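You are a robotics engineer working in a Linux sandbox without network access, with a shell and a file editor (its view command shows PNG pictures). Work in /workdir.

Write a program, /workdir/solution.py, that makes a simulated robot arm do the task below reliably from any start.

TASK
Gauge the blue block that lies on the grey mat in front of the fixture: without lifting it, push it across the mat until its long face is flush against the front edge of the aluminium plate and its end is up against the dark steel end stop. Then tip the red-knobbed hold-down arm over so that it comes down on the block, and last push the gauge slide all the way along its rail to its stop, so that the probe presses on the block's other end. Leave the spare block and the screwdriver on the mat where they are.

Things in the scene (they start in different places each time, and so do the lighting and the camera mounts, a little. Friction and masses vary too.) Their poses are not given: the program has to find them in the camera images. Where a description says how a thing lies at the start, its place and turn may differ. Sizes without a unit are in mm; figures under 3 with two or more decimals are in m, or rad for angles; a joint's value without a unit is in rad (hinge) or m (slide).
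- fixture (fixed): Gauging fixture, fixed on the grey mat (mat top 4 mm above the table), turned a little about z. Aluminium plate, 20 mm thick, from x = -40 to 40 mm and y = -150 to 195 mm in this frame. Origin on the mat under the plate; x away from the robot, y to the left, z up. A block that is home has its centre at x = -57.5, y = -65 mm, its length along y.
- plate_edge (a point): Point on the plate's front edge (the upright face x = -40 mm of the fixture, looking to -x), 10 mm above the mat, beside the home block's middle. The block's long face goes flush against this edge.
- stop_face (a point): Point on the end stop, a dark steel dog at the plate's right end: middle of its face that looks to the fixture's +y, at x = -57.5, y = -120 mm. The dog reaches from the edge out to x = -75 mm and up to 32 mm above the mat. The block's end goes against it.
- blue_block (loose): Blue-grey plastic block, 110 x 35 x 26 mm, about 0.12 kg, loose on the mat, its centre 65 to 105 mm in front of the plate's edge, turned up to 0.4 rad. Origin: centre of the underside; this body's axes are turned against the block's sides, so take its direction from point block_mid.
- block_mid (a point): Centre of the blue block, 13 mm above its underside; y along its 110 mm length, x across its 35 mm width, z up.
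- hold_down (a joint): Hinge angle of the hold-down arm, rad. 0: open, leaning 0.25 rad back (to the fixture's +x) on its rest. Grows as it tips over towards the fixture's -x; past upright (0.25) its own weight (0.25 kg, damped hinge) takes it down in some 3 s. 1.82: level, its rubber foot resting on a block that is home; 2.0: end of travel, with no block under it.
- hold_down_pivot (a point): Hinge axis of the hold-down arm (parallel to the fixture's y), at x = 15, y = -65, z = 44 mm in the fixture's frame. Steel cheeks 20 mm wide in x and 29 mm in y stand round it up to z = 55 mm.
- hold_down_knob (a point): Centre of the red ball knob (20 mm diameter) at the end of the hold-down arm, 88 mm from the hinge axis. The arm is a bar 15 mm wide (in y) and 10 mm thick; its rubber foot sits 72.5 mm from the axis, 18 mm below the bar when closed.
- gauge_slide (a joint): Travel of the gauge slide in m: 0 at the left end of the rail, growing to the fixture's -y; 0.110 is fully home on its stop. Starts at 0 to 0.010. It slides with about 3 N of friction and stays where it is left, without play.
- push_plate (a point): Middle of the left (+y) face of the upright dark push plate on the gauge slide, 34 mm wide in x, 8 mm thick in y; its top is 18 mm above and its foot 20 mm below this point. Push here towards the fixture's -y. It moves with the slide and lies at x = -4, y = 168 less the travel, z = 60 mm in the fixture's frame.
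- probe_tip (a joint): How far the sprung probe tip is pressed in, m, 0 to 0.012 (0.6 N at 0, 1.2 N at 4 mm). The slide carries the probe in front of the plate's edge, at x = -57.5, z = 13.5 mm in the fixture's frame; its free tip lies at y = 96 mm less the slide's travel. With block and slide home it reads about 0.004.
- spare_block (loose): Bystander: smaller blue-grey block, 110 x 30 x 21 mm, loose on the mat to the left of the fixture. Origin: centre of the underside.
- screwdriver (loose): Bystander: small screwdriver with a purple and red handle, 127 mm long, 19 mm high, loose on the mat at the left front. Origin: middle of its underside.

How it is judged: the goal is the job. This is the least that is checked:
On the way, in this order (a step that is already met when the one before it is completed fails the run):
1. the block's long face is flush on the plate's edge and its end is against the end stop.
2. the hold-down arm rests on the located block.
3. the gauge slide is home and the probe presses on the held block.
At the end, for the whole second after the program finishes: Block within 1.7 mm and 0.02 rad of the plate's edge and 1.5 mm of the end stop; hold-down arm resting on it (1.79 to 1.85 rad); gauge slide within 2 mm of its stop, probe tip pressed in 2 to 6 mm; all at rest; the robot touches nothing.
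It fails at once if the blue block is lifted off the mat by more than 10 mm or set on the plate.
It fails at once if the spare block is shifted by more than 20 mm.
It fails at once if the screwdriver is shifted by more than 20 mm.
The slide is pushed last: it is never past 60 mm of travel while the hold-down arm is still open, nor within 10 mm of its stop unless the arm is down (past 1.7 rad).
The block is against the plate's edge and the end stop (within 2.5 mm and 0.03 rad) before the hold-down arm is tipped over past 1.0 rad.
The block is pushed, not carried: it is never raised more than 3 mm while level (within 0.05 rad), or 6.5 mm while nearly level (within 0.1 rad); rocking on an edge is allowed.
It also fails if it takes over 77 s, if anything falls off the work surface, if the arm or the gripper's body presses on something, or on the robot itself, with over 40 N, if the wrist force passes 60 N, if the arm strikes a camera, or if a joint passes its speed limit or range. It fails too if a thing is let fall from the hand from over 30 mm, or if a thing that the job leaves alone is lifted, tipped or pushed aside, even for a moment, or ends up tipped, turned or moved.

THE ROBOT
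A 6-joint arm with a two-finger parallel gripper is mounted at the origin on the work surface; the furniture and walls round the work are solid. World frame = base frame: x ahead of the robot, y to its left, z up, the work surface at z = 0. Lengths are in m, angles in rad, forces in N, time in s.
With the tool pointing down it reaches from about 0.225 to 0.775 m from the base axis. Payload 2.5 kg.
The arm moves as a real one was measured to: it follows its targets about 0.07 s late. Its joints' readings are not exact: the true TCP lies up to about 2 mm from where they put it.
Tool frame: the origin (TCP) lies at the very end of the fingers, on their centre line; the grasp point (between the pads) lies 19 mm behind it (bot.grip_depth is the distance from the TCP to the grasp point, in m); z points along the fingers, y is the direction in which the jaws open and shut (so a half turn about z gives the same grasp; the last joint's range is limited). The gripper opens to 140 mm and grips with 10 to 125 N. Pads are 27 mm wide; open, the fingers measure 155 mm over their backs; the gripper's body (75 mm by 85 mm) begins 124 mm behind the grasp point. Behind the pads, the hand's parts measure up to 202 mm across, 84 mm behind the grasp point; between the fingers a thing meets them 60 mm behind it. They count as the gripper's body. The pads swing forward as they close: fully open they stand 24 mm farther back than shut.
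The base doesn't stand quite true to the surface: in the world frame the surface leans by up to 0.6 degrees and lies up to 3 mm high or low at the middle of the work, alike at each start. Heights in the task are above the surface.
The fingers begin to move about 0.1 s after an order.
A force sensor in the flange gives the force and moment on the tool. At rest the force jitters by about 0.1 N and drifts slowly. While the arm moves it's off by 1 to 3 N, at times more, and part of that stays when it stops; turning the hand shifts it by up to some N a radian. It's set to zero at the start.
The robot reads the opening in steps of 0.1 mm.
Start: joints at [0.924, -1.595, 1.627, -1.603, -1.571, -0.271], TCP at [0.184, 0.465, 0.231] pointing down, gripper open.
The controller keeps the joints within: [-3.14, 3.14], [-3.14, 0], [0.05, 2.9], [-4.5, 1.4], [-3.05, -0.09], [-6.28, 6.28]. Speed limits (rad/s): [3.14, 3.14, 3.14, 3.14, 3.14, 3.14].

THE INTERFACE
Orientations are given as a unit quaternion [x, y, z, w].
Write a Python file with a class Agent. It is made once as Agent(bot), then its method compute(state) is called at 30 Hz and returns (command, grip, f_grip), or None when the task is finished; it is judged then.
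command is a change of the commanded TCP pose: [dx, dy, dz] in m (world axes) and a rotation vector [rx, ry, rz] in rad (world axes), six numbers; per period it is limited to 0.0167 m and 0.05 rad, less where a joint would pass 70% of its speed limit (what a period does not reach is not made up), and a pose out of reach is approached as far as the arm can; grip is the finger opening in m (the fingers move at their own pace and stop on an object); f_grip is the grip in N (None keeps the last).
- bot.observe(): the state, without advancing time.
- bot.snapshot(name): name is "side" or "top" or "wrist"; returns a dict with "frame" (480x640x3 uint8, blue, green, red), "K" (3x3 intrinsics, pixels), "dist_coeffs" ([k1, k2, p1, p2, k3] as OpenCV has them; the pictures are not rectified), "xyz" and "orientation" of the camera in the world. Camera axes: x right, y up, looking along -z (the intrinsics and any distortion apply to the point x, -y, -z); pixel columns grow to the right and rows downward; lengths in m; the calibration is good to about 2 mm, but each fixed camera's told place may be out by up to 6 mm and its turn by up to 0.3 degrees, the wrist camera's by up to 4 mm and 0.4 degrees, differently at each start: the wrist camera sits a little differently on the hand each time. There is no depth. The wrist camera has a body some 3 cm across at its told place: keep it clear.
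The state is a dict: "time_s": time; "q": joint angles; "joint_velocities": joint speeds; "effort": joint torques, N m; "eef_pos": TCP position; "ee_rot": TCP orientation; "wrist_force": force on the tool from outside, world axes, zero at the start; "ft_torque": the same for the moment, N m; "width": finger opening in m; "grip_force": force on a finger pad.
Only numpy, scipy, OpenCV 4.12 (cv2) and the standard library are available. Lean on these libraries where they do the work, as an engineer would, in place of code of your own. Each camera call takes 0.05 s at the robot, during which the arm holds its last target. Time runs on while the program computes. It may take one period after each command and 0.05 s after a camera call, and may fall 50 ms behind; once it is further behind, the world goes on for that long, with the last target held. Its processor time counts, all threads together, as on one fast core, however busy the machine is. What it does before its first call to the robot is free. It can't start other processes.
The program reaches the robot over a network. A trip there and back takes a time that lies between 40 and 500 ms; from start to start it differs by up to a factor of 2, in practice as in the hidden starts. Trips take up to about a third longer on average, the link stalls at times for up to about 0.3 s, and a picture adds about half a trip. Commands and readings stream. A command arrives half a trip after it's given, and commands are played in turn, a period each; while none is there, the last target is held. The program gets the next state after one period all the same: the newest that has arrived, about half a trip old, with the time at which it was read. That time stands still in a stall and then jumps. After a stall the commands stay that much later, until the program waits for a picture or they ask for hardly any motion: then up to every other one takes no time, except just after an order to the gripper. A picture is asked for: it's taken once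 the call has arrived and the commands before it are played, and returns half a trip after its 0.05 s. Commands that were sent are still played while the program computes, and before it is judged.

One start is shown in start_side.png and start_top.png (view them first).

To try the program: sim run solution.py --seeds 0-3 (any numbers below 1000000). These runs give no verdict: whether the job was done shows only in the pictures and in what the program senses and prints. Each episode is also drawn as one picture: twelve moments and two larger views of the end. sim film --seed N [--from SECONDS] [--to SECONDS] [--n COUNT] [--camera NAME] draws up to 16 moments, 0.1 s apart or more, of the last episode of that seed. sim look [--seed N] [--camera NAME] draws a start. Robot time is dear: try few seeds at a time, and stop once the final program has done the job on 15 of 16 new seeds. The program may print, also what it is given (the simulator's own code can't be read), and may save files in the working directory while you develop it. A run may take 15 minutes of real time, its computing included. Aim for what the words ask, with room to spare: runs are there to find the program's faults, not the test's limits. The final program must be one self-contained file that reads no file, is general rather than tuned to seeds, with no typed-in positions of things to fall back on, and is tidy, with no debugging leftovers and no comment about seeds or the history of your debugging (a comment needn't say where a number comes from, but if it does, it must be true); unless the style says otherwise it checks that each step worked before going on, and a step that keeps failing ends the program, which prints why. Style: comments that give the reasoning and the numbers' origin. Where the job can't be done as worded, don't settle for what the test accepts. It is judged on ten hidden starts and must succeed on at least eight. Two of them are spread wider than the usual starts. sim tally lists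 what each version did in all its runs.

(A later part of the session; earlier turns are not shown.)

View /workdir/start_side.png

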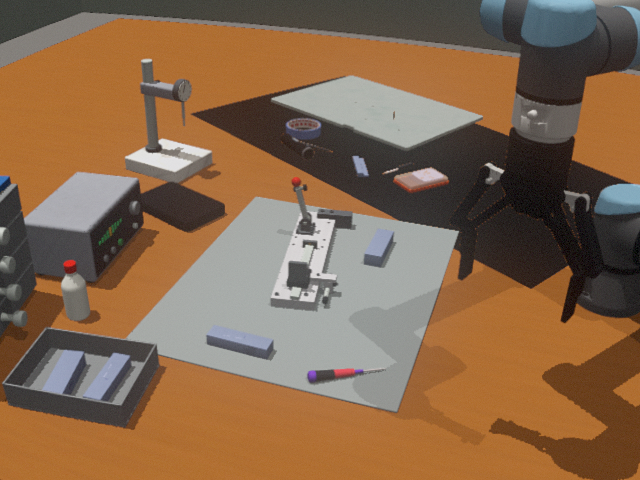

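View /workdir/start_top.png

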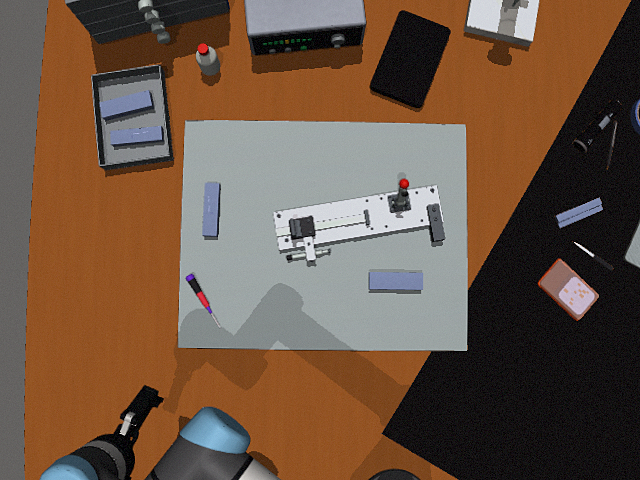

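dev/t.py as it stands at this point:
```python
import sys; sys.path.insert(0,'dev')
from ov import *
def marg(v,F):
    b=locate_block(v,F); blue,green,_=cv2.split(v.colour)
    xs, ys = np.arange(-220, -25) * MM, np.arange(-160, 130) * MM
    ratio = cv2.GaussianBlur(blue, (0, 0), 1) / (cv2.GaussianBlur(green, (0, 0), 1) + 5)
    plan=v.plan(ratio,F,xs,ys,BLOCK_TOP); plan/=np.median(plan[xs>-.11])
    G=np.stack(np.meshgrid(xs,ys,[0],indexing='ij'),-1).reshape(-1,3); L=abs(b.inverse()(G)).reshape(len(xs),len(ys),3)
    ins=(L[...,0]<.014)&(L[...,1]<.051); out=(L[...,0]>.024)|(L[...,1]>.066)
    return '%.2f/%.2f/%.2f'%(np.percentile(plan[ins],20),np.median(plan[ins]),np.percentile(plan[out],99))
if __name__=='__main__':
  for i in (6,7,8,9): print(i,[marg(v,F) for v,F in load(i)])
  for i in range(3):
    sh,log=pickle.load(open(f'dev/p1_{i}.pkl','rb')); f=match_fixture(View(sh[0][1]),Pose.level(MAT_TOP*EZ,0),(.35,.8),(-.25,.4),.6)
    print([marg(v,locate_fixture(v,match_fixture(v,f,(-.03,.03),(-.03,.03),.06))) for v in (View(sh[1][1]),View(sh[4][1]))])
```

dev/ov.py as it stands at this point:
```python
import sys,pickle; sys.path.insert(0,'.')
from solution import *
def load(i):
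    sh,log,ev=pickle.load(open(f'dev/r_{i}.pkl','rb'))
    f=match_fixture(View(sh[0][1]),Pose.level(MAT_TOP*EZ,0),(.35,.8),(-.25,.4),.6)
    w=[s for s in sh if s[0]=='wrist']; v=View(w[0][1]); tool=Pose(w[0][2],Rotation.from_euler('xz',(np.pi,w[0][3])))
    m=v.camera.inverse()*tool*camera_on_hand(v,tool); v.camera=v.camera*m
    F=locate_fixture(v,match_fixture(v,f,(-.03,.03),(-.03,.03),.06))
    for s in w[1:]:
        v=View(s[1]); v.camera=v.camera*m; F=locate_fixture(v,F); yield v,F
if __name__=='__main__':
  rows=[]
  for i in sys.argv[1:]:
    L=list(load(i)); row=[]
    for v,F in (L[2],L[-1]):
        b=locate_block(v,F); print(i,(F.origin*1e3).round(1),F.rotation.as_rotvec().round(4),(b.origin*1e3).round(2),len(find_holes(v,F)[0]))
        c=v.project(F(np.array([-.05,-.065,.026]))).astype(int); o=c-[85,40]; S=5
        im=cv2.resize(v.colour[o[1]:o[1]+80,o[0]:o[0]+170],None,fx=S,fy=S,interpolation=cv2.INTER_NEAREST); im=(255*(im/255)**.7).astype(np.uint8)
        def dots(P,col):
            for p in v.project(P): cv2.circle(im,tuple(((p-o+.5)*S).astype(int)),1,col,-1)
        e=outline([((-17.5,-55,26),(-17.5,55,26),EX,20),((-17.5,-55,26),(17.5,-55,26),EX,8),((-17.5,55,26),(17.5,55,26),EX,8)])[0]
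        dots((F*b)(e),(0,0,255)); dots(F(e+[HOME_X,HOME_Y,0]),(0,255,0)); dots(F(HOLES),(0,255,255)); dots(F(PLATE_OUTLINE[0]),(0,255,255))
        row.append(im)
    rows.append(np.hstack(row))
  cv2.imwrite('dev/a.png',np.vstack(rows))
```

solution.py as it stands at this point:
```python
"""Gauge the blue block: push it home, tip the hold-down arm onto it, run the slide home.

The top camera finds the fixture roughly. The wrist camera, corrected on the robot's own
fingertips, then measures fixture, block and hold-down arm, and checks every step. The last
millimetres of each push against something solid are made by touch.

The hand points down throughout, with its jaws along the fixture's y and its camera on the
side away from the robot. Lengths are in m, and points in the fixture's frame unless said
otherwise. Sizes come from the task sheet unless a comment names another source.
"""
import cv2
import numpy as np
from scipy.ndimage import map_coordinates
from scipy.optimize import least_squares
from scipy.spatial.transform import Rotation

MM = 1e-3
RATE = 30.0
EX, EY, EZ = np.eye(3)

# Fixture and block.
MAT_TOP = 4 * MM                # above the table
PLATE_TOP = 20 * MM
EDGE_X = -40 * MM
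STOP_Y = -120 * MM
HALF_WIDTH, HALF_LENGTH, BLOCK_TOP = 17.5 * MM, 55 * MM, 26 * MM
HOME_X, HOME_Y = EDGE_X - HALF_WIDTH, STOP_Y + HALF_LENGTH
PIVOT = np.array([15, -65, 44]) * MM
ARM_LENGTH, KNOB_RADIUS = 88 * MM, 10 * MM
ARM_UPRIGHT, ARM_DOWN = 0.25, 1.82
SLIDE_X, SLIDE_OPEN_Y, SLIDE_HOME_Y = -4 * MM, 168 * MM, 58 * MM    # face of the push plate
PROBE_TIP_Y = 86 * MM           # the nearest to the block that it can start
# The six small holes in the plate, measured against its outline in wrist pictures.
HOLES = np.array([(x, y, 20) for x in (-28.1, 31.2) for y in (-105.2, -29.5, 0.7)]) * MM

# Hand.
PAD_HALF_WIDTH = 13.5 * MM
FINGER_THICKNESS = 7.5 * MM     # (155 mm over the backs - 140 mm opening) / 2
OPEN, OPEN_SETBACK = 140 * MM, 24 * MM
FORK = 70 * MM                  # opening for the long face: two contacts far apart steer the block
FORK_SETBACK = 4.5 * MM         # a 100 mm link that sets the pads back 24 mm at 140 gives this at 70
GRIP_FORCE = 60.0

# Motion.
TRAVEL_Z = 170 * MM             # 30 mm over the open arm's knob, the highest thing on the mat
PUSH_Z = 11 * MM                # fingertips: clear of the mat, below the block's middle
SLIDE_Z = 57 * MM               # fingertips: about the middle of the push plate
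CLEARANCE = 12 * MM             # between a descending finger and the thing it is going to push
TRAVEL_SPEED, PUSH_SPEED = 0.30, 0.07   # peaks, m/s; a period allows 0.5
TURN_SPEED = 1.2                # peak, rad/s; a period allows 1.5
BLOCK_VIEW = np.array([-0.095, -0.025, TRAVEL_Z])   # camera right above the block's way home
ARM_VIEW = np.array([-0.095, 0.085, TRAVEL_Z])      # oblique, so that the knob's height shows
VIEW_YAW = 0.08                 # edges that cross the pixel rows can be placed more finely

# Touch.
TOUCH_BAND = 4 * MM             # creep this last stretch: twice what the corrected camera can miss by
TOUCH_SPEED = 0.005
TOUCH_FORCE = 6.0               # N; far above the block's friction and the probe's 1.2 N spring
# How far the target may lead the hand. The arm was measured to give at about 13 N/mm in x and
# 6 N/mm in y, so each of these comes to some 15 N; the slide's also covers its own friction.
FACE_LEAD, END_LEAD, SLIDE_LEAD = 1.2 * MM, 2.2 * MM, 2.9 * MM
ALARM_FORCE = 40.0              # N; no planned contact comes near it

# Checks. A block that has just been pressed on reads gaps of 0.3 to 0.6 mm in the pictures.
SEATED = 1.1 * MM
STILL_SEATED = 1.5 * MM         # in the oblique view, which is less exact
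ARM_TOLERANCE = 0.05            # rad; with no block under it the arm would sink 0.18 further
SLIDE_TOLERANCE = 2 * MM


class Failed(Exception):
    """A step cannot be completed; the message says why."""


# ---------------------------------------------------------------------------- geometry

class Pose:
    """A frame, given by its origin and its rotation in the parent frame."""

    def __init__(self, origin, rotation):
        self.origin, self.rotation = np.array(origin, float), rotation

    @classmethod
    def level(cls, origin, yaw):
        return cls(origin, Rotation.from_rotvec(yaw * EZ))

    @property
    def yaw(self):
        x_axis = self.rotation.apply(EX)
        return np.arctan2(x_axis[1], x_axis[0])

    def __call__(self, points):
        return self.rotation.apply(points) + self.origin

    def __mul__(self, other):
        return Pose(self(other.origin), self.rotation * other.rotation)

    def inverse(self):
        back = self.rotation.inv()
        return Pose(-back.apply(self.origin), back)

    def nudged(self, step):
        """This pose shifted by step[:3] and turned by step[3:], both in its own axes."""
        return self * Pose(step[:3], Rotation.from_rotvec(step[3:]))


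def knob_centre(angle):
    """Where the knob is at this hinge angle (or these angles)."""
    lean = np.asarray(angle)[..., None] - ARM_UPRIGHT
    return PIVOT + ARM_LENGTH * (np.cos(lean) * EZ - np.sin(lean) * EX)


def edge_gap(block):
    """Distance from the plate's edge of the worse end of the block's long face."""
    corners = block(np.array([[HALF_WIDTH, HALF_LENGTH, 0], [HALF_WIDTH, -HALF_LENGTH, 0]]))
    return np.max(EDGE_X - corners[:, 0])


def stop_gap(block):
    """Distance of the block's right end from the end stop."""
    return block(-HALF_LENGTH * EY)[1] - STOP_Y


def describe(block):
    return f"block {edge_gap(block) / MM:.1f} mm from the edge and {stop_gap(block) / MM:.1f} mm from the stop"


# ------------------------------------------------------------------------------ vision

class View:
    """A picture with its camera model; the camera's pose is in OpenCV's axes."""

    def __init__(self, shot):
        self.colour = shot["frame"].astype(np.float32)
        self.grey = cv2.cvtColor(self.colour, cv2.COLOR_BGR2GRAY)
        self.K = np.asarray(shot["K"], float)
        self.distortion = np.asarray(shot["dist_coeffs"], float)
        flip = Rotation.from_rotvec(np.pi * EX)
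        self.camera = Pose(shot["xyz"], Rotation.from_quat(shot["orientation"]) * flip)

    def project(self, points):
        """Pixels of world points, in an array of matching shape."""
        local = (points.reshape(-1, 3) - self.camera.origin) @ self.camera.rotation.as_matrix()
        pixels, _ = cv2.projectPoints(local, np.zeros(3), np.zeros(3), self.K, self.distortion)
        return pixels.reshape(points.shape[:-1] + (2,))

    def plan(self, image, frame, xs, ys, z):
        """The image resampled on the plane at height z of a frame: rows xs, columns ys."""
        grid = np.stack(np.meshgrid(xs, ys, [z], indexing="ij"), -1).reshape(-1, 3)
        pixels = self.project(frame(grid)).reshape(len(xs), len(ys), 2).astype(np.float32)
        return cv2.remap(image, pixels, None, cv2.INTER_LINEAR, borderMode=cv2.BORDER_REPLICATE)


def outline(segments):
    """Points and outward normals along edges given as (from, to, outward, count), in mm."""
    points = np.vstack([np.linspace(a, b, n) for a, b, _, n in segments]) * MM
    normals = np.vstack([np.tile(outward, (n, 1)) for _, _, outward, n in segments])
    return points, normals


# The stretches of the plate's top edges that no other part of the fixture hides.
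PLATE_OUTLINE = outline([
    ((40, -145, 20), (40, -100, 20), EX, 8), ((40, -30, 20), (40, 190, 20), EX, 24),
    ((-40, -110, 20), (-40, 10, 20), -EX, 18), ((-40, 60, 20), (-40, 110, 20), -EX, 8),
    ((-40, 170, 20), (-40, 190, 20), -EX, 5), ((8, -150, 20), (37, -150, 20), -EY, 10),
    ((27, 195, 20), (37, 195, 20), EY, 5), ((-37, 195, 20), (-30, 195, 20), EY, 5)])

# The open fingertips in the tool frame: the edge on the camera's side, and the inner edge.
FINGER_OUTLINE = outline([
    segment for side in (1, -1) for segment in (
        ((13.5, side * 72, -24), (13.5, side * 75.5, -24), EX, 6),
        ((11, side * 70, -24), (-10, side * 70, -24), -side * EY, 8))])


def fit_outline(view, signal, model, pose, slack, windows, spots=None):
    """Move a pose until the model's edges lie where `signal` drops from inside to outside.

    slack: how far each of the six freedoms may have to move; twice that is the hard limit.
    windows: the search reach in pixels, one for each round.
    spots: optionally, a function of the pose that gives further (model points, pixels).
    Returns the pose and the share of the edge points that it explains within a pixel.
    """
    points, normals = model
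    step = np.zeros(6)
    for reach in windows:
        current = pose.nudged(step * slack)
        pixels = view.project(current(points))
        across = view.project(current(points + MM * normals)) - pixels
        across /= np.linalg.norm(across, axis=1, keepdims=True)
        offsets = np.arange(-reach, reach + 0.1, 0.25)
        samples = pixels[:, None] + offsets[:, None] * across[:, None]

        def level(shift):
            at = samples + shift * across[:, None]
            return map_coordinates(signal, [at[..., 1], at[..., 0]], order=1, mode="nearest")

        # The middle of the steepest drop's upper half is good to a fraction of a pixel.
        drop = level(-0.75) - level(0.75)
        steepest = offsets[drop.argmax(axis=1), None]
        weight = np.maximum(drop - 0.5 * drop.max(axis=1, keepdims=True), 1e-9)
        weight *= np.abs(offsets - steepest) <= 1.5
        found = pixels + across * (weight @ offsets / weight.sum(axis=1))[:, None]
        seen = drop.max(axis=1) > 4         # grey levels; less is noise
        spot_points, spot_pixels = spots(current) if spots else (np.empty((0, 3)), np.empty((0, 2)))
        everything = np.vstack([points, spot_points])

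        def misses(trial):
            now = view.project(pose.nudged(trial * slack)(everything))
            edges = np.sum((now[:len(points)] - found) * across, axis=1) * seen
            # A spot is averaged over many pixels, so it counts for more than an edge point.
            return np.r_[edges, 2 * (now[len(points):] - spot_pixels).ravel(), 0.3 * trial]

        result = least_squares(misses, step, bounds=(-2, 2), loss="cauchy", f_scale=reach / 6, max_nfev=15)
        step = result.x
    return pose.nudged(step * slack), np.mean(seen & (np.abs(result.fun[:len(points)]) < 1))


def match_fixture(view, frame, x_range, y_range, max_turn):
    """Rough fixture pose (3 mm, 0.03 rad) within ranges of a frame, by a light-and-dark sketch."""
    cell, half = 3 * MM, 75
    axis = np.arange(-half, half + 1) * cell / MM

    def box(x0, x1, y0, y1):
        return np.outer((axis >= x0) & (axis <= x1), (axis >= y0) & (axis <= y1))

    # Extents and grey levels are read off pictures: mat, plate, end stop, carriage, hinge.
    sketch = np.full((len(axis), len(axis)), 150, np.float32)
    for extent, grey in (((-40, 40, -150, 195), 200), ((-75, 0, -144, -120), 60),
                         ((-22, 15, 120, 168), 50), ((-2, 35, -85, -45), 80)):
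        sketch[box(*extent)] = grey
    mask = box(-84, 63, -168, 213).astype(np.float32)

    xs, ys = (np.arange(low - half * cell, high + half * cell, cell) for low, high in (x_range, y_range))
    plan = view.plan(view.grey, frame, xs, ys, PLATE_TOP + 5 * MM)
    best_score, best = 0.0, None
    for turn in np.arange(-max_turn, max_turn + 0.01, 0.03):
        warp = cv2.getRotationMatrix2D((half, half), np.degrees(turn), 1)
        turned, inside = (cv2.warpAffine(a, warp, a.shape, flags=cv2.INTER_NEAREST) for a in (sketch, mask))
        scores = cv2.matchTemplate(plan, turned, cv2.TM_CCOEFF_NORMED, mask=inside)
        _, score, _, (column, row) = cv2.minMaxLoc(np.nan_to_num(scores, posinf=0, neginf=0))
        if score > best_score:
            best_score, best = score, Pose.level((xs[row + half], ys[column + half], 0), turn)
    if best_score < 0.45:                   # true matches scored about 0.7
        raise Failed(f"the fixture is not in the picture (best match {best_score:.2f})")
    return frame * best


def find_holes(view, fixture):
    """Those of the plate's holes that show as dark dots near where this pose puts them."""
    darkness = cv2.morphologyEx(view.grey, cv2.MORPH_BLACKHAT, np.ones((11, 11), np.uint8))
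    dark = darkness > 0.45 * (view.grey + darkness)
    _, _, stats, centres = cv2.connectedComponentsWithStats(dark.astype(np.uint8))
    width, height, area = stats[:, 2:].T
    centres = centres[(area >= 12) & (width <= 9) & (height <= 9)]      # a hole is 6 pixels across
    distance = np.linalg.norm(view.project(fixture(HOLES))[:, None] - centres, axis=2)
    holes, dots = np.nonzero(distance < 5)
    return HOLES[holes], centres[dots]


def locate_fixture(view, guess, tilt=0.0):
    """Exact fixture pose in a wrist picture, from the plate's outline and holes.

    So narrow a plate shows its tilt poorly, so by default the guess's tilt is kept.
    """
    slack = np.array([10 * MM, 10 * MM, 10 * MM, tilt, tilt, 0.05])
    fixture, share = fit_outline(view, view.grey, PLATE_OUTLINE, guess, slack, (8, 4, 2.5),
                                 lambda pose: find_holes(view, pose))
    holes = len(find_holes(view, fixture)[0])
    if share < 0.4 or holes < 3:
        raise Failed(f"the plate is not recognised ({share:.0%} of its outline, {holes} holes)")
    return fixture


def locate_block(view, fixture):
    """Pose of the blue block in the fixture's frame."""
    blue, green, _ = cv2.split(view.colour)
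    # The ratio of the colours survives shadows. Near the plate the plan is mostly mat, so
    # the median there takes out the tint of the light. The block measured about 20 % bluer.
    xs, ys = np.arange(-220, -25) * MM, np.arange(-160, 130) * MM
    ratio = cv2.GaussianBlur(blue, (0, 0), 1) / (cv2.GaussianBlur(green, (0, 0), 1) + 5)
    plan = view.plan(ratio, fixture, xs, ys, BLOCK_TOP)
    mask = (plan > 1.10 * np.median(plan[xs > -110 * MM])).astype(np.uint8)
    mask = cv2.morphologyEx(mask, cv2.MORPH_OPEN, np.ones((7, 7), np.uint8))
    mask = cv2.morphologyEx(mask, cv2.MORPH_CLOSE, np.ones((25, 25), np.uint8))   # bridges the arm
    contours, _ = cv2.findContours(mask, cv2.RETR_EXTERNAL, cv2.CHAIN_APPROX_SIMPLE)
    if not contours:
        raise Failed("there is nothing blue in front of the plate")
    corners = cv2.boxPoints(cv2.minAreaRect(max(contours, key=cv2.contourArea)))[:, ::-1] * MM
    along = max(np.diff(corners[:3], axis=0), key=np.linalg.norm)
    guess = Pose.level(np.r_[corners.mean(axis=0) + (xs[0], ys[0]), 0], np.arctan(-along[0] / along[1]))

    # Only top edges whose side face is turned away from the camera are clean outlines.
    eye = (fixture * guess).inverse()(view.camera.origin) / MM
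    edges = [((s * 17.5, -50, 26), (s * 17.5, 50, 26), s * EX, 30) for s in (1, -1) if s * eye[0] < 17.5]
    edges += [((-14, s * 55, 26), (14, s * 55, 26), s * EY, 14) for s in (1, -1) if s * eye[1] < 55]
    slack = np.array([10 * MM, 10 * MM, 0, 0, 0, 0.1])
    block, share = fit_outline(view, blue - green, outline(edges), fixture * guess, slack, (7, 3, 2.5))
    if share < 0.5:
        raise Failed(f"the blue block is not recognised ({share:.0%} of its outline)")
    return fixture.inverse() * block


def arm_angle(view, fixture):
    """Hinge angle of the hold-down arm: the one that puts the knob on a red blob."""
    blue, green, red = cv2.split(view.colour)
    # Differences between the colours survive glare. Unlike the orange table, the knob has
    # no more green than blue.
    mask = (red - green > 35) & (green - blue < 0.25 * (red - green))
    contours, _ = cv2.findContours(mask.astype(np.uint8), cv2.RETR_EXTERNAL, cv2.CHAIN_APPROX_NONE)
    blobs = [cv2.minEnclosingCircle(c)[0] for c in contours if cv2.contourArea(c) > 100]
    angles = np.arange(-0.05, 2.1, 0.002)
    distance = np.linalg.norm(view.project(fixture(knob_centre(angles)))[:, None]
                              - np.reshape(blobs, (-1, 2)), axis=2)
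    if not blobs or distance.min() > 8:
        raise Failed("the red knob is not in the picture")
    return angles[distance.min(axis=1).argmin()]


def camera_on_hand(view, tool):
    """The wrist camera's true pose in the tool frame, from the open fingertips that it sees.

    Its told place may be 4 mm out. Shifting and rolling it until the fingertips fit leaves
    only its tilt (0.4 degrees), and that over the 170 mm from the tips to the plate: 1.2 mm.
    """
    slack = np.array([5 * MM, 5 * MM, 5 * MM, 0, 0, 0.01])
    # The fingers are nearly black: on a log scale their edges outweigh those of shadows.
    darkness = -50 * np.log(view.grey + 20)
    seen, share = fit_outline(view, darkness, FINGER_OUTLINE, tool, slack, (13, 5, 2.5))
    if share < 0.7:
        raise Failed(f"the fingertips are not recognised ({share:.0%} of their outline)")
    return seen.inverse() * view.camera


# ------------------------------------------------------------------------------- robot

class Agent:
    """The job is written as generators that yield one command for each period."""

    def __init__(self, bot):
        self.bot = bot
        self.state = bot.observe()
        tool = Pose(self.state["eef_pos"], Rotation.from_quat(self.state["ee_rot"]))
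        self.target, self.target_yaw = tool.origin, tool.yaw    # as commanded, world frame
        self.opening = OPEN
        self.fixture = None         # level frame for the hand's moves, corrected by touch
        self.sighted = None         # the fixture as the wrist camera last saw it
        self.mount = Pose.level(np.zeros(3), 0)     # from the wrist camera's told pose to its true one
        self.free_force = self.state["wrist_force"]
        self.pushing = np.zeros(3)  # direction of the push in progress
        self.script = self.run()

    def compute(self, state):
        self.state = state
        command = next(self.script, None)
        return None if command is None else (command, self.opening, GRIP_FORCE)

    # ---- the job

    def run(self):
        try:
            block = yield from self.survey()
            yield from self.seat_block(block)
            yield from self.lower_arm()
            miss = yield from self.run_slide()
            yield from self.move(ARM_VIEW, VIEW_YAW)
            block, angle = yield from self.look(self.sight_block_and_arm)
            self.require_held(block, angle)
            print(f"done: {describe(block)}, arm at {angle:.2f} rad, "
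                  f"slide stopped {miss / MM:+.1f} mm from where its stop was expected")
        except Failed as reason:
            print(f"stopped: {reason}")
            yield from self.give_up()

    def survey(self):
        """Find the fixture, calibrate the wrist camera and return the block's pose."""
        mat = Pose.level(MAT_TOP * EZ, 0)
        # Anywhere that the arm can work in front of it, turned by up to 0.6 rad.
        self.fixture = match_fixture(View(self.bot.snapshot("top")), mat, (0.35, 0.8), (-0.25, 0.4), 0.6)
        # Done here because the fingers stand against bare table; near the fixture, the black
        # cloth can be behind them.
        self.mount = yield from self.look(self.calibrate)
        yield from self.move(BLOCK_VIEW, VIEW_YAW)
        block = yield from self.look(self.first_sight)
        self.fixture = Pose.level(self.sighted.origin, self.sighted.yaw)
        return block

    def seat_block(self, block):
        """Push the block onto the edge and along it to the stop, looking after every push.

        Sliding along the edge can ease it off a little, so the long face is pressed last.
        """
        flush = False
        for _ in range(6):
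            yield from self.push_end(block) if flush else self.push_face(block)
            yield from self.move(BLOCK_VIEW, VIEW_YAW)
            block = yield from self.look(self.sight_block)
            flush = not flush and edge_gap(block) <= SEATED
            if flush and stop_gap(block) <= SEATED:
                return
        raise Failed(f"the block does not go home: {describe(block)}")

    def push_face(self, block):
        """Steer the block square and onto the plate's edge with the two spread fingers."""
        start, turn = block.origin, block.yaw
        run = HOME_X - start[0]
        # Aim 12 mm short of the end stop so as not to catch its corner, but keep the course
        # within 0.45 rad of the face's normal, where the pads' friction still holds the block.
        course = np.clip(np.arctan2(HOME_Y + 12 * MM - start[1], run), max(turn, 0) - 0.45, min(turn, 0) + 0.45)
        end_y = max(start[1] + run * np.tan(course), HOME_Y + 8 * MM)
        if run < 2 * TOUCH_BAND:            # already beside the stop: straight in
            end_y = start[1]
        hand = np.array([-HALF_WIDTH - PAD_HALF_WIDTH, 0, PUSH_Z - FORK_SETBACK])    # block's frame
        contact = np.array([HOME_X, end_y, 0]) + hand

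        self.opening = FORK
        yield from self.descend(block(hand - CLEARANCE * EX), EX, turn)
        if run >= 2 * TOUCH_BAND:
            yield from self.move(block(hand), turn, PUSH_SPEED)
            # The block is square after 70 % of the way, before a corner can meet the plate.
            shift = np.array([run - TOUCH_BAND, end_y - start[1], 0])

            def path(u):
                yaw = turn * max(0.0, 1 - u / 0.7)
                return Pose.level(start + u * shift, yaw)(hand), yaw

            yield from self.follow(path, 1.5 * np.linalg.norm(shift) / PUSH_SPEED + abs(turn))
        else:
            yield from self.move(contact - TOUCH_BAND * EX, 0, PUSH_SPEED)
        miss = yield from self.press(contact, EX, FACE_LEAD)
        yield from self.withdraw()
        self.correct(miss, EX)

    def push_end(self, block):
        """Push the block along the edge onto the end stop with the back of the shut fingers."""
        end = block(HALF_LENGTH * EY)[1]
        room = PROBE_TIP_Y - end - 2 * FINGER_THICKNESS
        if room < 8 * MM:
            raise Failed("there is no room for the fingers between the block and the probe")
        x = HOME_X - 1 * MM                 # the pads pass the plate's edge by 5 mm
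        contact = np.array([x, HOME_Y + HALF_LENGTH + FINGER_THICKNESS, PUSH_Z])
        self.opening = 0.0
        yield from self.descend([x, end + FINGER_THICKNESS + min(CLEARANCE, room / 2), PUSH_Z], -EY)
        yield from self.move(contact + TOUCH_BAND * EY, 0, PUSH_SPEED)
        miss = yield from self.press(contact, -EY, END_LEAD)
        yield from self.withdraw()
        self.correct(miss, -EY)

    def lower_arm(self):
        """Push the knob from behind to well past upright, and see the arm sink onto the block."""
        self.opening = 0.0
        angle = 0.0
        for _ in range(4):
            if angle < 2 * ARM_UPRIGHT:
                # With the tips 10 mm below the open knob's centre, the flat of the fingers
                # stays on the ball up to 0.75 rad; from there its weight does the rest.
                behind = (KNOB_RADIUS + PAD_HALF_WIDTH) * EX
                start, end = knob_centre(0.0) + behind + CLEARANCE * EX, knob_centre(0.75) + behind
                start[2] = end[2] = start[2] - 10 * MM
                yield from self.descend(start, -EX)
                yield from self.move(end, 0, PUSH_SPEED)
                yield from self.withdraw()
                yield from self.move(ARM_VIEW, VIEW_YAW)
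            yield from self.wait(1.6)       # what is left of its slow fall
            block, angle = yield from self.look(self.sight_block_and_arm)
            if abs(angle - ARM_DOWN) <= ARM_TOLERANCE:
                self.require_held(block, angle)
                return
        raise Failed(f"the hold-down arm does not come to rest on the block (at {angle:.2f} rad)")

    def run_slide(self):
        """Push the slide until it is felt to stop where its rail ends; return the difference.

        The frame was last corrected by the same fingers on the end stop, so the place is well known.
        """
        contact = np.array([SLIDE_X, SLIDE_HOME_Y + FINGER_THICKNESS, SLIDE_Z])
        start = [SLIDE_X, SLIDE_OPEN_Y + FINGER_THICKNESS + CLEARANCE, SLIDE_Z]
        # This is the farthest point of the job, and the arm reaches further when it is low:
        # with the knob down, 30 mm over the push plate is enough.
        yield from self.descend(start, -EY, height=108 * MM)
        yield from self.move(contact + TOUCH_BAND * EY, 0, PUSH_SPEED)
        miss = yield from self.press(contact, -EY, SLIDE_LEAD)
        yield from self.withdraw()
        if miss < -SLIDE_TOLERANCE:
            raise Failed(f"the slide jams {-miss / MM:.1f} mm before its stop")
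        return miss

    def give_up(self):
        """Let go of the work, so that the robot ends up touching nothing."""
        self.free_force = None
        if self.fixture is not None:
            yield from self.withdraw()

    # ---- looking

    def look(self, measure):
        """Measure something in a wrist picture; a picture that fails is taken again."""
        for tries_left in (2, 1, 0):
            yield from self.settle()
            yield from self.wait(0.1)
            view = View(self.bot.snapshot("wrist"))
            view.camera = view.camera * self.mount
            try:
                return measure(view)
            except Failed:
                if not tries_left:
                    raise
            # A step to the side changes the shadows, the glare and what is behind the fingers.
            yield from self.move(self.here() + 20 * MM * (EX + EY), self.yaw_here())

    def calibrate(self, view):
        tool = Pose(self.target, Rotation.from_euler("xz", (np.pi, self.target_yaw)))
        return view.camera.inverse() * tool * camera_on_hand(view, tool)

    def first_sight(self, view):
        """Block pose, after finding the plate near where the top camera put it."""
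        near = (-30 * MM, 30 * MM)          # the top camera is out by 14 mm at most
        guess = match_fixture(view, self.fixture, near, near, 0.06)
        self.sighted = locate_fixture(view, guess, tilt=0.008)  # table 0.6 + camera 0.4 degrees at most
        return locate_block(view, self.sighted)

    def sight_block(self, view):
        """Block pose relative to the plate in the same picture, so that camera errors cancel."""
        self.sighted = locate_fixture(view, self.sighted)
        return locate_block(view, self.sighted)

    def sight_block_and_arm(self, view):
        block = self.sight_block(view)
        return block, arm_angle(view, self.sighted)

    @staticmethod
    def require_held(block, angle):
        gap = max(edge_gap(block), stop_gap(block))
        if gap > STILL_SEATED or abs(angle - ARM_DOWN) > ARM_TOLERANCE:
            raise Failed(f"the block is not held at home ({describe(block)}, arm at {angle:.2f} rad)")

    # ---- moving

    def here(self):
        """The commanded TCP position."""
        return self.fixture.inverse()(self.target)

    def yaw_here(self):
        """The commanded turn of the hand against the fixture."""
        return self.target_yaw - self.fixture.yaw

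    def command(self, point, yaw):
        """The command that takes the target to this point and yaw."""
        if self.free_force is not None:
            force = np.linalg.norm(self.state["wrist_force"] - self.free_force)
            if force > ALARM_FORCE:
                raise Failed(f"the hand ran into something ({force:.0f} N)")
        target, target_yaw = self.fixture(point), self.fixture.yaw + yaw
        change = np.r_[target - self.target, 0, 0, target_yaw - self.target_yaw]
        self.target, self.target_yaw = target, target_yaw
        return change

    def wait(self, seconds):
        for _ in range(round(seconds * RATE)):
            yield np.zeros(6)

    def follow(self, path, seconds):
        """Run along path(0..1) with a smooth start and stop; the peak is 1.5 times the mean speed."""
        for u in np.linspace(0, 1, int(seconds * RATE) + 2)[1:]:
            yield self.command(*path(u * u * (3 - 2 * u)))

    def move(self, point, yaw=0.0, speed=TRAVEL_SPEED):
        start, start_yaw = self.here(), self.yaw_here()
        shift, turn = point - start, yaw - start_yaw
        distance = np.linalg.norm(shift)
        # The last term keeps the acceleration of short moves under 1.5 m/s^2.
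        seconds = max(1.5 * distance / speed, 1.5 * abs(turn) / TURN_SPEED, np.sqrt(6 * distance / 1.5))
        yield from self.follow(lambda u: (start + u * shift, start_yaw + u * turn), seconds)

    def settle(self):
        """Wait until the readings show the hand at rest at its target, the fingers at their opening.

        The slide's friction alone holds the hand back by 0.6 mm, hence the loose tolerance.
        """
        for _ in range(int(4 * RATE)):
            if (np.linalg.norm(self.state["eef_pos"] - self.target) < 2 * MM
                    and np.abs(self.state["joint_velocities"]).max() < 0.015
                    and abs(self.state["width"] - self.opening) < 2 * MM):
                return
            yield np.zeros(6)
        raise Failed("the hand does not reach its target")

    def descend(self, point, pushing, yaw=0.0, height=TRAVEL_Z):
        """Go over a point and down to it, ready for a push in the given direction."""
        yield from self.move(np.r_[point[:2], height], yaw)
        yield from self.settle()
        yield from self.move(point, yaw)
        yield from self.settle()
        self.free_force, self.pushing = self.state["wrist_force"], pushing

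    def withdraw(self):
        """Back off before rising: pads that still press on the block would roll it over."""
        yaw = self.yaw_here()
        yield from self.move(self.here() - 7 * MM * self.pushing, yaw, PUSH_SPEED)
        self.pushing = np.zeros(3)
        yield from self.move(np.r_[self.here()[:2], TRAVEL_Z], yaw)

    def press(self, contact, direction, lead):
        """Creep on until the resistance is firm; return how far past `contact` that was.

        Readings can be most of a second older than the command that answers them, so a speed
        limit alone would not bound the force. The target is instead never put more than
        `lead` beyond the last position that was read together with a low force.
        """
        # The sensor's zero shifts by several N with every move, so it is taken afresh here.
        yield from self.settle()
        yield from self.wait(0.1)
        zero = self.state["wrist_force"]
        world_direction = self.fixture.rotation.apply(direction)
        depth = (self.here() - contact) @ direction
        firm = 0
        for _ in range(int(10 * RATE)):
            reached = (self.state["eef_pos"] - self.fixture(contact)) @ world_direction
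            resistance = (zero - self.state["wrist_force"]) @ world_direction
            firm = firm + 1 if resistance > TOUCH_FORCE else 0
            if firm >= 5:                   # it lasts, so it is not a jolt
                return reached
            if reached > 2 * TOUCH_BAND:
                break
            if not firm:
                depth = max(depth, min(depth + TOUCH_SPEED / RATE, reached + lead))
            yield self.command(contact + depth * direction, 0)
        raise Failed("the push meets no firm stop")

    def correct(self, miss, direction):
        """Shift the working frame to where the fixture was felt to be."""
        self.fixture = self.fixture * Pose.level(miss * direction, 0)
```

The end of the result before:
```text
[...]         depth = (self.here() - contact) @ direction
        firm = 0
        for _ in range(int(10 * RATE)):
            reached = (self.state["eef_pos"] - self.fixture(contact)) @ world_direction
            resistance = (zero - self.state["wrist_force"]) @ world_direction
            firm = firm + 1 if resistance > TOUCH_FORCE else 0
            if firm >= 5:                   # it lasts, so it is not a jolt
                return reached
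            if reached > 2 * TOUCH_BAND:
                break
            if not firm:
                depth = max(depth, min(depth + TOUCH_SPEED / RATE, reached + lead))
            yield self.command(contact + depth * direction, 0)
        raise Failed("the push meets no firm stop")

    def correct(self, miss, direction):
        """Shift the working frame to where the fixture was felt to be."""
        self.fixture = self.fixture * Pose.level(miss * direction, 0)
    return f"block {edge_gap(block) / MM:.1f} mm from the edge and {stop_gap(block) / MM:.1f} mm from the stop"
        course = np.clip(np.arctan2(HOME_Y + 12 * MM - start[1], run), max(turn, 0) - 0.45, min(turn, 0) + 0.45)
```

```bash
cd /workdir; python3 - <<'E'
s=open('solution.py').read()
def rep(a,b,n=1):
    global s
    assert s.count(a)==n,a
    s=s.replace(a,b)
rep('OPEN, OPEN_SETBACK = 140 * MM, 24 * MM','OPEN = 140 * MM')
rep("# The open fingertips in the tool frame: the edge on the camera's side, and the inner edge.","# The open fingertips in the tool frame, 24 mm behind the TCP: the edge on the camera's side,\n# and the inner edge.")
rep('''    mask = cv2.morphologyEx(mask, cv2.MORPH_OPEN''','''    mask[np.ix_(xs > -78 * MM, ys < STOP_Y)] = 0        # the end stop's steel is bluish too
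    mask = cv2.morphologyEx(mask, cv2.MORPH_OPEN''')
rep('(25, 25)','(35, 35)')
rep('''    return f"block {edge_gap(block) / MM:.1f} mm from the edge and {stop_gap(block) / MM:.1f} mm from the stop"''','''    return f"block {edge_gap(block) / MM:.1f} mm off the edge and {stop_gap(block) / MM:.1f} mm off the stop"''')
rep('''        course = np.clip(np.arctan2(HOME_Y + 12 * MM - start[1], run), max(turn, 0) - 0.45, min(turn, 0) + 0.45)
''','''        # Clearing the stop by 8 mm comes before that.
        course = np.arctan2(HOME_Y + 12 * MM - start[1], run)
        course = np.clip(course, max(turn, 0) - 0.45, min(turn, 0) + 0.45)
''')
rep('''    def calibrate(self, view):
''','''    def calibrate(self, view):
        """The correction to the wrist camera's told pose, in its own axes."""
''')
rep('So narrow a plate shows its tilt poorly, so by default','A narrow plate shows its tilt poorly, so by default')
rep('GRIP_FORCE = 60.0','GRIP_FORCE = 60.0               # N; keeps the shut fingers stiff while their backs push')
open('solution.py','w').write(s)
E
sed 's/^    if best_score < 0.45/    print("score %.2f"%best_score,end=" ")\n&/' solution.py > dev/sol_s.py
cat > dev/t.py <<'E'
import sys,pickle; sys.path.insert(0,'dev')
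from sol_s import *
for i in range(6,14):
    sh=pickle.load(open(f'dev/r_{i}.pkl','rb'))[0]
    f=match_fixture(View(sh[0][1]),Pose.level(MAT_TOP*EZ,0),(.35,.8),(-.25,.4),.6)
    w=[View(s[1]) for s in sh if s[0]=='wrist'][i>=10:]
    F=locate_fixture(w[0],match_fixture(w[0],f,(-.03,.03),(-.03,.03),.06),.008)
    for v in w: F=locate_fixture(v,F); b=locate_block(v,F); print('(%.1f %.1f)'%(edge_gap(b)*1e3,stop_gap(b)*1e3),end='')
    print()
E
python3 dev/t.py
```

```text
score 0.77 score 0.72 (79.6 32.2)(0.4 12.0)(0.4 0.4)(0.4 0.4)(0.3 0.5)(0.2 0.5)
score 0.82 score 0.67 (99.6 34.4)(0.4 12.3)(0.4 0.4)(0.4 0.5)(0.2 0.2)(0.1 0.3)
score 0.78 score 0.73 (65.4 46.2)(0.4 30.1)(0.5 0.4)(0.4 0.4)(0.2 0.3)(0.2 0.2)
score 0.71 score 0.69 (84.3 44.1)(0.5 12.3)(0.7 0.6)(0.6 0.6)(0.4 0.3)(0.4 0.3)
score 0.77 score 0.71 (56.2 38.2)(0.6 14.6)(0.6 0.4)(0.6 0.4)(0.3 0.3)(0.3 0.3)
score 0.75 score 0.75 (78.0 48.3)(0.5 38.7)(0.6 0.4)(0.5 0.4)(0.3 0.3)(0.3 0.3)
score 0.77 score 0.70 (90.1 46.1)(0.5 29.3)(0.5 0.5)
Traceback (most recent call last):
  File "/workdir/dev/t.py", line 8, in <module>
    for v in w: F=locate_fixture(v,F); b=locate_block(v,F); print('(%.1f %.1f)'%(edge_gap(b)*1e3,stop_gap(b)*1e3),end='')
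                                         ~~~~~~~~~~~~^^^^^
  File "/workdir/dev/sol_s.py", line 302, in locate_block
    raise Failed(f"the blue block is not recognised ({share:.0%} of its outline)")
sol_s.Failed: the blue block is not recognised (41% of its outline)
```

```bash
cd /workdir; cat > dev/t2.py <<'E'
import sys,pickle; sys.path.insert(0,'.')
from solution import *
sh=pickle.load(open('dev/r_12.pkl','rb'))[0]
f=match_fixture(View(sh[0][1]),Pose.level(MAT_TOP*EZ,0),(.35,.8),(-.25,.4),.6)
w=[View(s[1]) for s in sh if s[0]=='wrist'][1:]
F=locate_fixture(w[0],match_fixture(w[0],f,(-.03,.03),(-.03,.03),.06),.008); o=[]
for v in w[2:5]:
    F=locate_fixture(v,F); blue,green,_=cv2.split(v.colour)
    xs, ys = np.arange(-220, -25) * MM, np.arange(-160, 130) * MM
    ratio = cv2.GaussianBlur(blue, (0, 0), 1) / (cv2.GaussianBlur(green, (0, 0), 1) + 5)
    plan=v.plan(ratio,F,xs,ys,BLOCK_TOP); plan/=np.median(plan[xs>-.11])
    g=cv2.cvtColor(np.clip((plan-.9)*700,0,255).astype(np.uint8),cv2.COLOR_GRAY2BGR); g[plan>1.1,2]=0
    o.append(np.vstack([v.plan(v.colour,F,xs,ys,BLOCK_TOP).astype(np.uint8)[::-1,::-1],g[::-1,::-1]]))
cv2.imwrite('dev/a.png',cv2.resize(np.hstack(o),None,fx=2,fy=2))
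E
python3 dev/t2.py
```

View /workdir/dev/a.png

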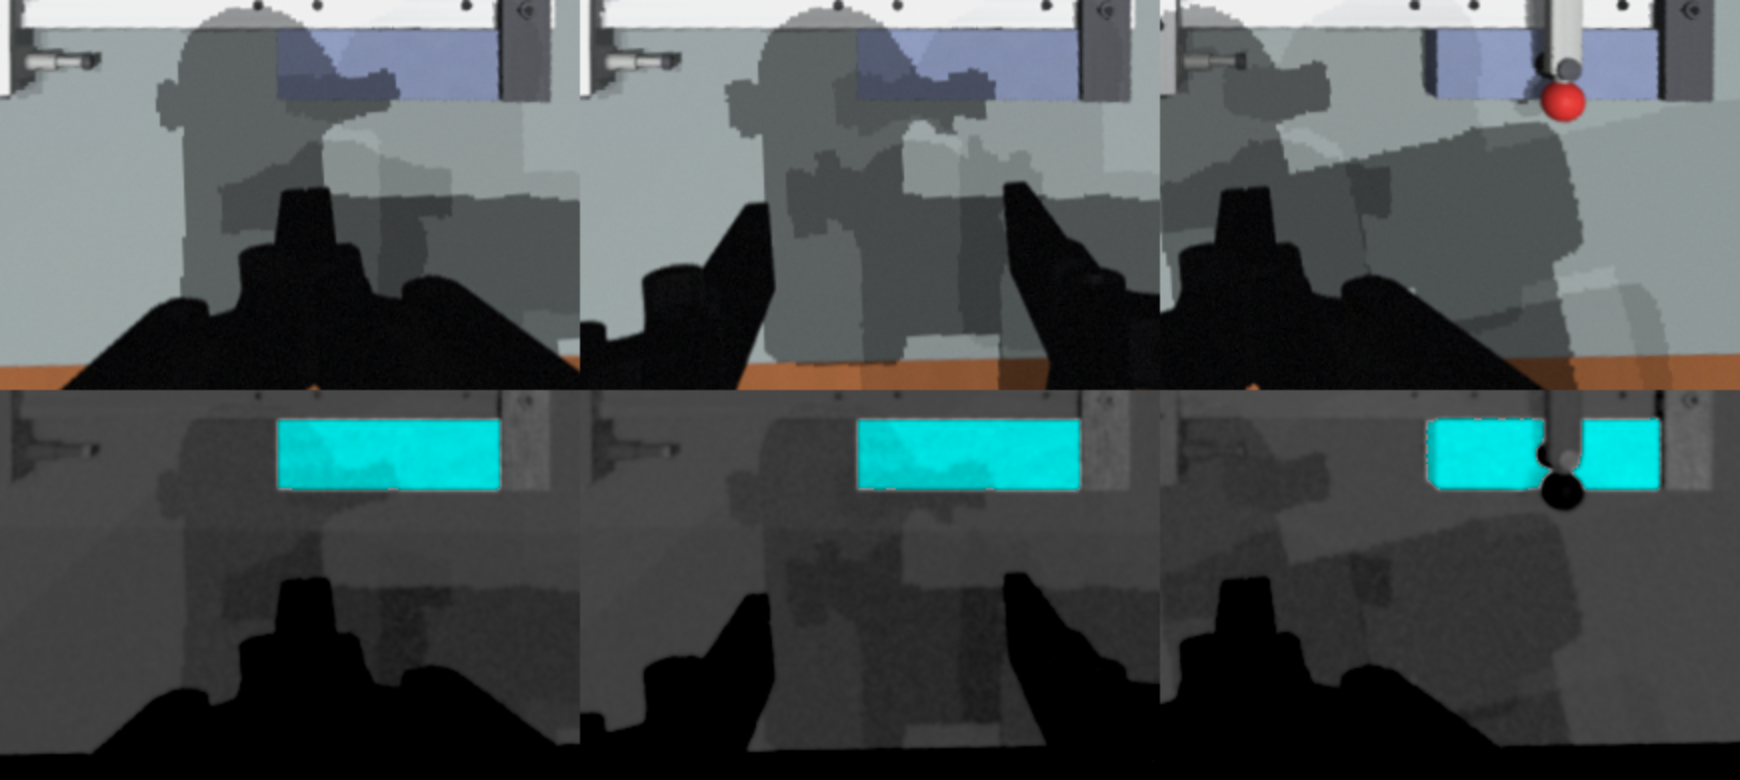

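```bash
cd /workdir; sed -i 's/(35, 35)/(1, 35)/' solution.py; sed 's/^    if best_score < 0.45/    print("score %.2f"%best_score,end=" ")\n&/; s/^    if share < 0.5:/    print("%.2f"%share,end="")\n&/' solution.py > dev/sol_s.py; python3 dev/t.py && sim run solution.py --seeds 100-107
```

```text
score 0.77 score 0.72 1.00(79.6 32.2)1.00(0.4 12.0)1.00(0.4 0.4)1.00(0.4 0.4)0.86(0.3 0.5)0.86(0.2 0.5)
score 0.82 score 0.67 1.00(99.6 34.4)1.00(0.4 12.3)1.00(0.4 0.4)1.00(0.4 0.5)0.86(0.2 0.3)0.86(0.1 0.3)
score 0.78 score 0.73 0.98(65.4 46.2)1.00(0.4 30.1)1.00(0.5 0.4)1.00(0.4 0.4)0.84(0.2 0.3)0.86(0.3 0.2)
score 0.71 score 0.69 1.00(84.3 44.1)1.00(0.5 12.3)1.00(0.7 0.6)1.00(0.6 0.6)0.86(0.4 0.3)0.86(0.4 0.3)
score 0.77 score 0.71 1.00(56.2 38.2)1.00(0.6 14.6)1.00(0.6 0.4)1.00(0.6 0.4)0.86(0.3 0.3)0.86(0.3 0.3)
score 0.75 score 0.75 1.00(78.0 48.3)1.00(0.5 38.7)1.00(0.6 0.4)1.00(0.5 0.4)0.86(0.3 0.3)0.86(0.3 0.3)
score 0.77 score 0.70 1.00(90.1 46.1)1.00(0.5 29.3)1.00(0.5 0.5)1.00(0.5 0.5)0.86(0.3 0.4)0.86(0.3 0.4)
score 0.78 score 0.73 1.00(58.7 31.4)1.00(0.3 12.2)1.00(0.4 0.4)1.00(0.4 0.4)0.86(0.2 0.5)0.86(0.2 0.5)
seed 100: ran (39.07 s, 0.46 s of it while the program computed)
  peaks (forces smoothed over 0.04 s; joint_speed as a share of its limit): {'wrist_N': 18.99, 'joint_speed': 0.27}
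  printed:
    done: block 0.5 mm off the edge and 0.5 mm off the stop, arm at 1.83 rad, slide stopped -0.4 mm from where its stop was expected
seed 101: ran (41.95 s, 0.45 s of it while the program computed)
  peaks (forces smoothed over 0.04 s; joint_speed as a share of its limit): {'wrist_N': 17.74, 'joint_speed': 0.3}
  printed:
    done: block 0.3 mm off the edge and 0.6 mm off the stop, arm at 1.83 rad, slide stopped -0.3 mm from where its stop was expected
seed 102: ran (38.67 s, 0.51 s of it while the program computed)
  peaks (forces smoothed over 0.04 s; joint_speed as a share of its limit): {'wrist_N': 18.88, 'joint_speed': 0.27}
  printed:
    done: block 0.4 mm off the edge and 0.1 mm off the stop, arm at 1.82 rad, slide stopped -0.4 mm from where its stop was expected
seed 103: ran (39.43 s, 0.54 s of it while the program computed)
  peaks (forces smoothed over 0.04 s; joint_speed as a share of its limit): {'wrist_N': 19.1, 'joint_speed': 0.27}
  printed:
    done: block 0.3 mm off the edge and 0.3 mm off the stop, arm at 1.83 rad, slide stopped -0.4 mm from where its stop was expected
seed 104: ran (41.69 s, 0.45 s of it while the program computed)
  peaks (forces smoothed over 0.04 s; joint_speed as a share of its limit): {'wrist_N': 18.14, 'joint_speed': 0.3}
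  printed:
    done: block 0.2 mm off the edge and 0.6 mm off the stop, arm at 1.82 rad, slide stopped -0.2 mm from where its stop was expected
seed 105: ran (40.46 s, 0.42 s of it while the program computed)
  peaks (forces smoothed over 0.04 s; joint_speed as a share of its limit): {'wrist_N': 17.76, 'joint_speed': 0.31}
  printed:
    done: block 0.4 mm off the edge and 0.2 mm off the stop, arm at 1.83 rad, slide stopped -0.3 mm from where its stop was expected
seed 106: ran (39.31 s, 0.53 s of it while the program computed)
  peaks (forces smoothed over 0.04 s; joint_speed as a share of its limit): {'wrist_N': 18.36, 'joint_speed': 0.3}
  printed:
    done: block 0.2 mm off the edge and 0.4 mm off the stop, arm at 1.83 rad, slide stopped -0.3 mm from where its stop was expected
seed 107: ran (40.78 s, 0.53 s of it while the program computed)
  peaks (forces smoothed over 0.04 s; joint_speed as a share of its limit): {'wrist_N': 19.84, 'joint_speed': 0.35}
  printed:
    done: block 0.4 mm off the edge and 0.2 mm off the stop, arm at 1.82 rad, slide stopped -0.4 mm from where its stop was expected
seed 100 drawn, picture: /workdir/pics/film_27_100.png
seed 101 drawn, picture: /workdir/pics/film_27_101.png
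seed 102 drawn, picture: /workdir/pics/film_27_102.png
seed 103 drawn, picture: /workdir/pics/film_27_103.png
seed 104 drawn, picture: /workdir/pics/film_27_104.png
seed 105 drawn, picture: /workdir/pics/film_27_105.png
seed 106 drawn, picture: /workdir/pics/film_27_106.png
seed 107 drawn, picture: /workdir/pics/film_27_107.png
8 run
```

```bash
cd /workdir; sim run solution.py --seeds 108-115 | grep -v drawn; sim tally; python3 - <<'E'
import cv2,glob,numpy as np
ims=[]
for s in range(100,116):
    im=cv2.imread(glob.glob(f'pics/film_*_{s}.png')[0])[675:,:600][45:255,170:590]; ims.append(im)
cv2.imwrite('dev/a.png',np.vstack([np.hstack(ims[i:i+4]) for i in range(0,16,4)]))
E
```

View /workdir/dev/a.png

```text
seed 108: ran (39.17 s, 0.51 s of it while the program computed)
  peaks (forces smoothed over 0.04 s; joint_speed as a share of its limit): {'wrist_N': 19.81, 'joint_speed': 0.28}
  printed:
    done: block 0.3 mm off the edge and 0.2 mm off the stop, arm at 1.83 rad, slide stopped -0.4 mm from where its stop was expected
seed 109: ran (38.89 s, 0.56 s of it while the program computed)
  peaks (forces smoothed over 0.04 s; joint_speed as a share of its limit): {'wrist_N': 18.65, 'joint_speed': 0.28}
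  printed:
    done: block 0.2 mm off the edge and 0.7 mm off the stop, arm at 1.83 rad, slide stopped -0.2 mm from where its stop was expected
seed 110: ran (41.67 s, 0.52 s of it while the program computed)
  peaks (forces smoothed over 0.04 s; joint_speed as a share of its limit): {'wrist_N': 18.37, 'joint_speed': 0.28}
  printed:
    done: block 0.4 mm off the edge and 0.4 mm off the stop, arm at 1.84 rad, slide stopped -0.3 mm from where its stop was expected
seed 111: ran (40.94 s, 0.5 s of it while the program computed)
  peaks (forces smoothed over 0.04 s; joint_speed as a share of its limit): {'wrist_N': 19.72, 'joint_speed': 0.35}
  printed:
    done: block 0.4 mm off the edge and 0.3 mm off the stop, arm at 1.83 rad, slide stopped -0.5 mm from where its stop was expected
seed 112: ran (43.14 s, 0.52 s of it while the program computed)
  peaks (forces smoothed over 0.04 s; joint_speed as a share of its limit): {'wrist_N': 17.39, 'joint_speed': 0.31}
  printed:
    done: block 0.2 mm off the edge and 0.1 mm off the stop, arm at 1.82 rad, slide stopped -0.3 mm from where its stop was expected
seed 113: ran (40.9 s, 0.5 s of it while the program computed)
  peaks (forces smoothed over 0.04 s; joint_speed as a share of its limit): {'wrist_N': 17.67, 'joint_speed': 0.28}
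  printed:
    done: block 0.5 mm off the edge and 0.2 mm off the stop, arm at 1.82 rad, slide stopped -0.3 mm from where its stop was expected
seed 114: ran (39.27 s, 0.5 s of it while the program computed)
  peaks (forces smoothed over 0.04 s; joint_speed as a share of its limit): {'wrist_N': 17.9, 'joint_speed': 0.3}
  printed:
    done: block 0.2 mm off the edge and 0.4 mm off the stop, arm at 1.83 rad, slide stopped -0.3 mm from where its stop was expected
seed 115: ran (42.62 s, 0.51 s of it while the program computed)
  peaks (forces smoothed over 0.04 s; joint_speed as a share of its limit): {'wrist_N': 18.8, 'joint_speed': 0.28}
  printed:
    done: block 0.3 mm off the edge and 0.4 mm off the stop, arm at 1.83 rad, slide stopped -0.4 mm from where its stop was expected
8 run
version 1, dev/probe0.py: 2 runs, on seeds 0-1; peak wrist force 0 N, highest fall 0 mm, largest shift of a thing to be left alone 0 mm
version 2, dev/probe1.py: 3 runs, on seeds 6,8,11; peak wrist force 4 N, highest fall 0 mm, largest shift of a thing to be left alone 0 mm
version 3, dev/run.py: 1 runs, on seeds 0; peak wrist force 10 N, highest fall 4 mm, largest shift of a thing to be left alone 0 mm
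version 4, dev/run.py: 1 runs, on seeds 0; peak wrist force 22 N, highest fall 0 mm, largest shift of a thing to be left alone 0 mm
version 5, dev/run.py: 4 runs, on seeds 0-3; peak wrist force 21 N, highest fall 0 mm, largest shift of a thing to be left alone 0 mm
version 6, dev/run.py: 4 runs, on seeds 0-3; peak wrist force 21 N, highest fall 0 mm, largest shift of a thing to be left alone 0 mm
version 7, dev/run.py: 4 runs, on seeds 6-9; peak wrist force 22 N, highest fall 0 mm, largest shift of a thing to be left alone 0 mm
version 8, solution.py as it stands: 16 runs, on seeds 100-115; peak wrist force 20 N, highest fall 0 mm, largest shift of a thing to be left alone 0 mm
```

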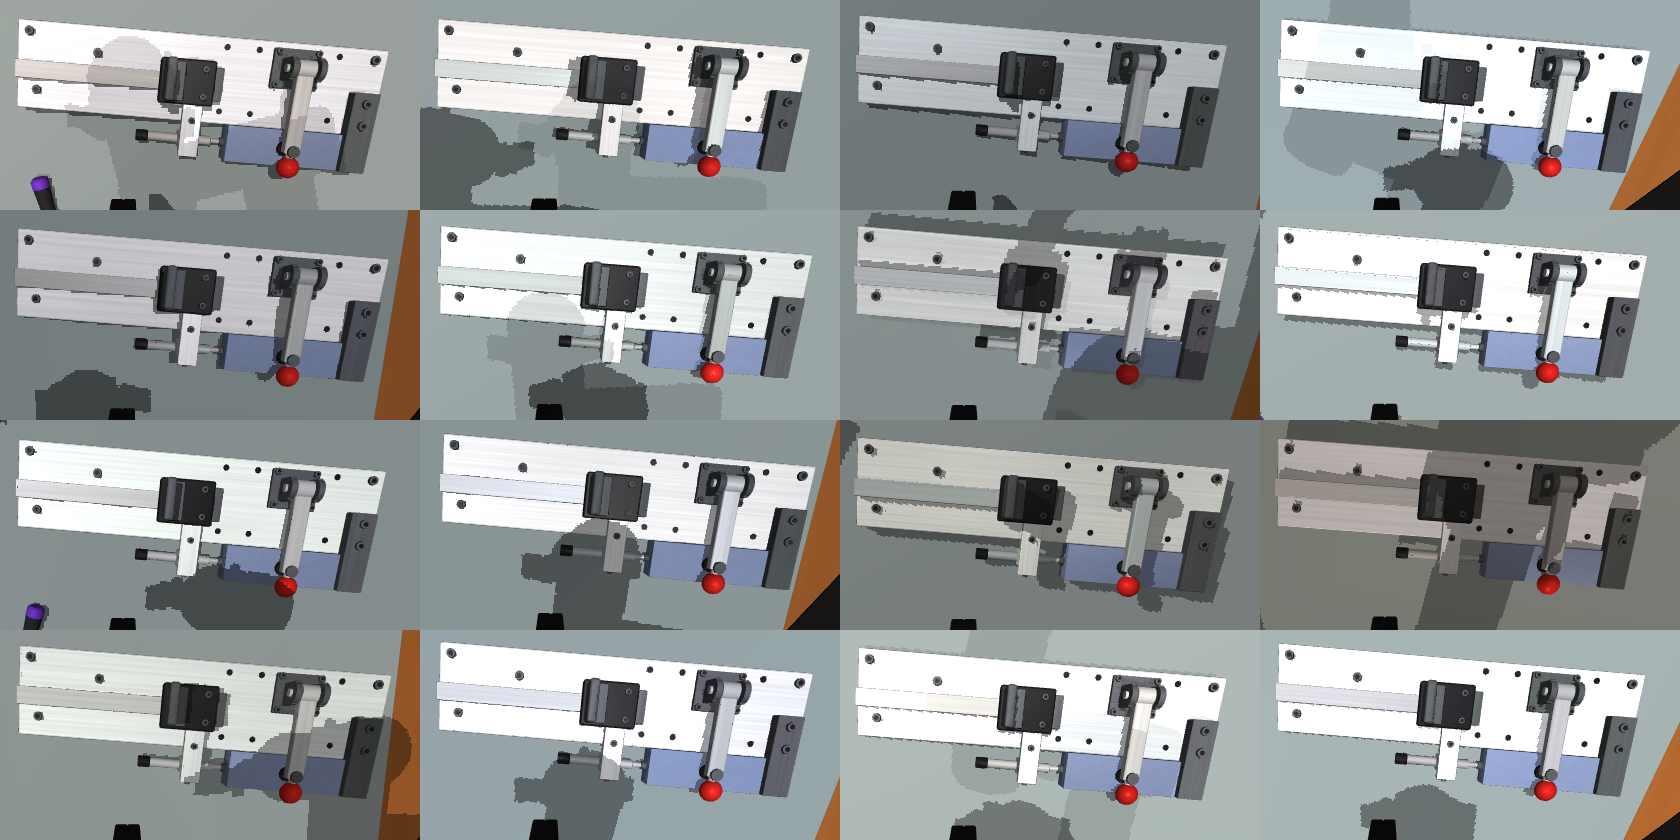

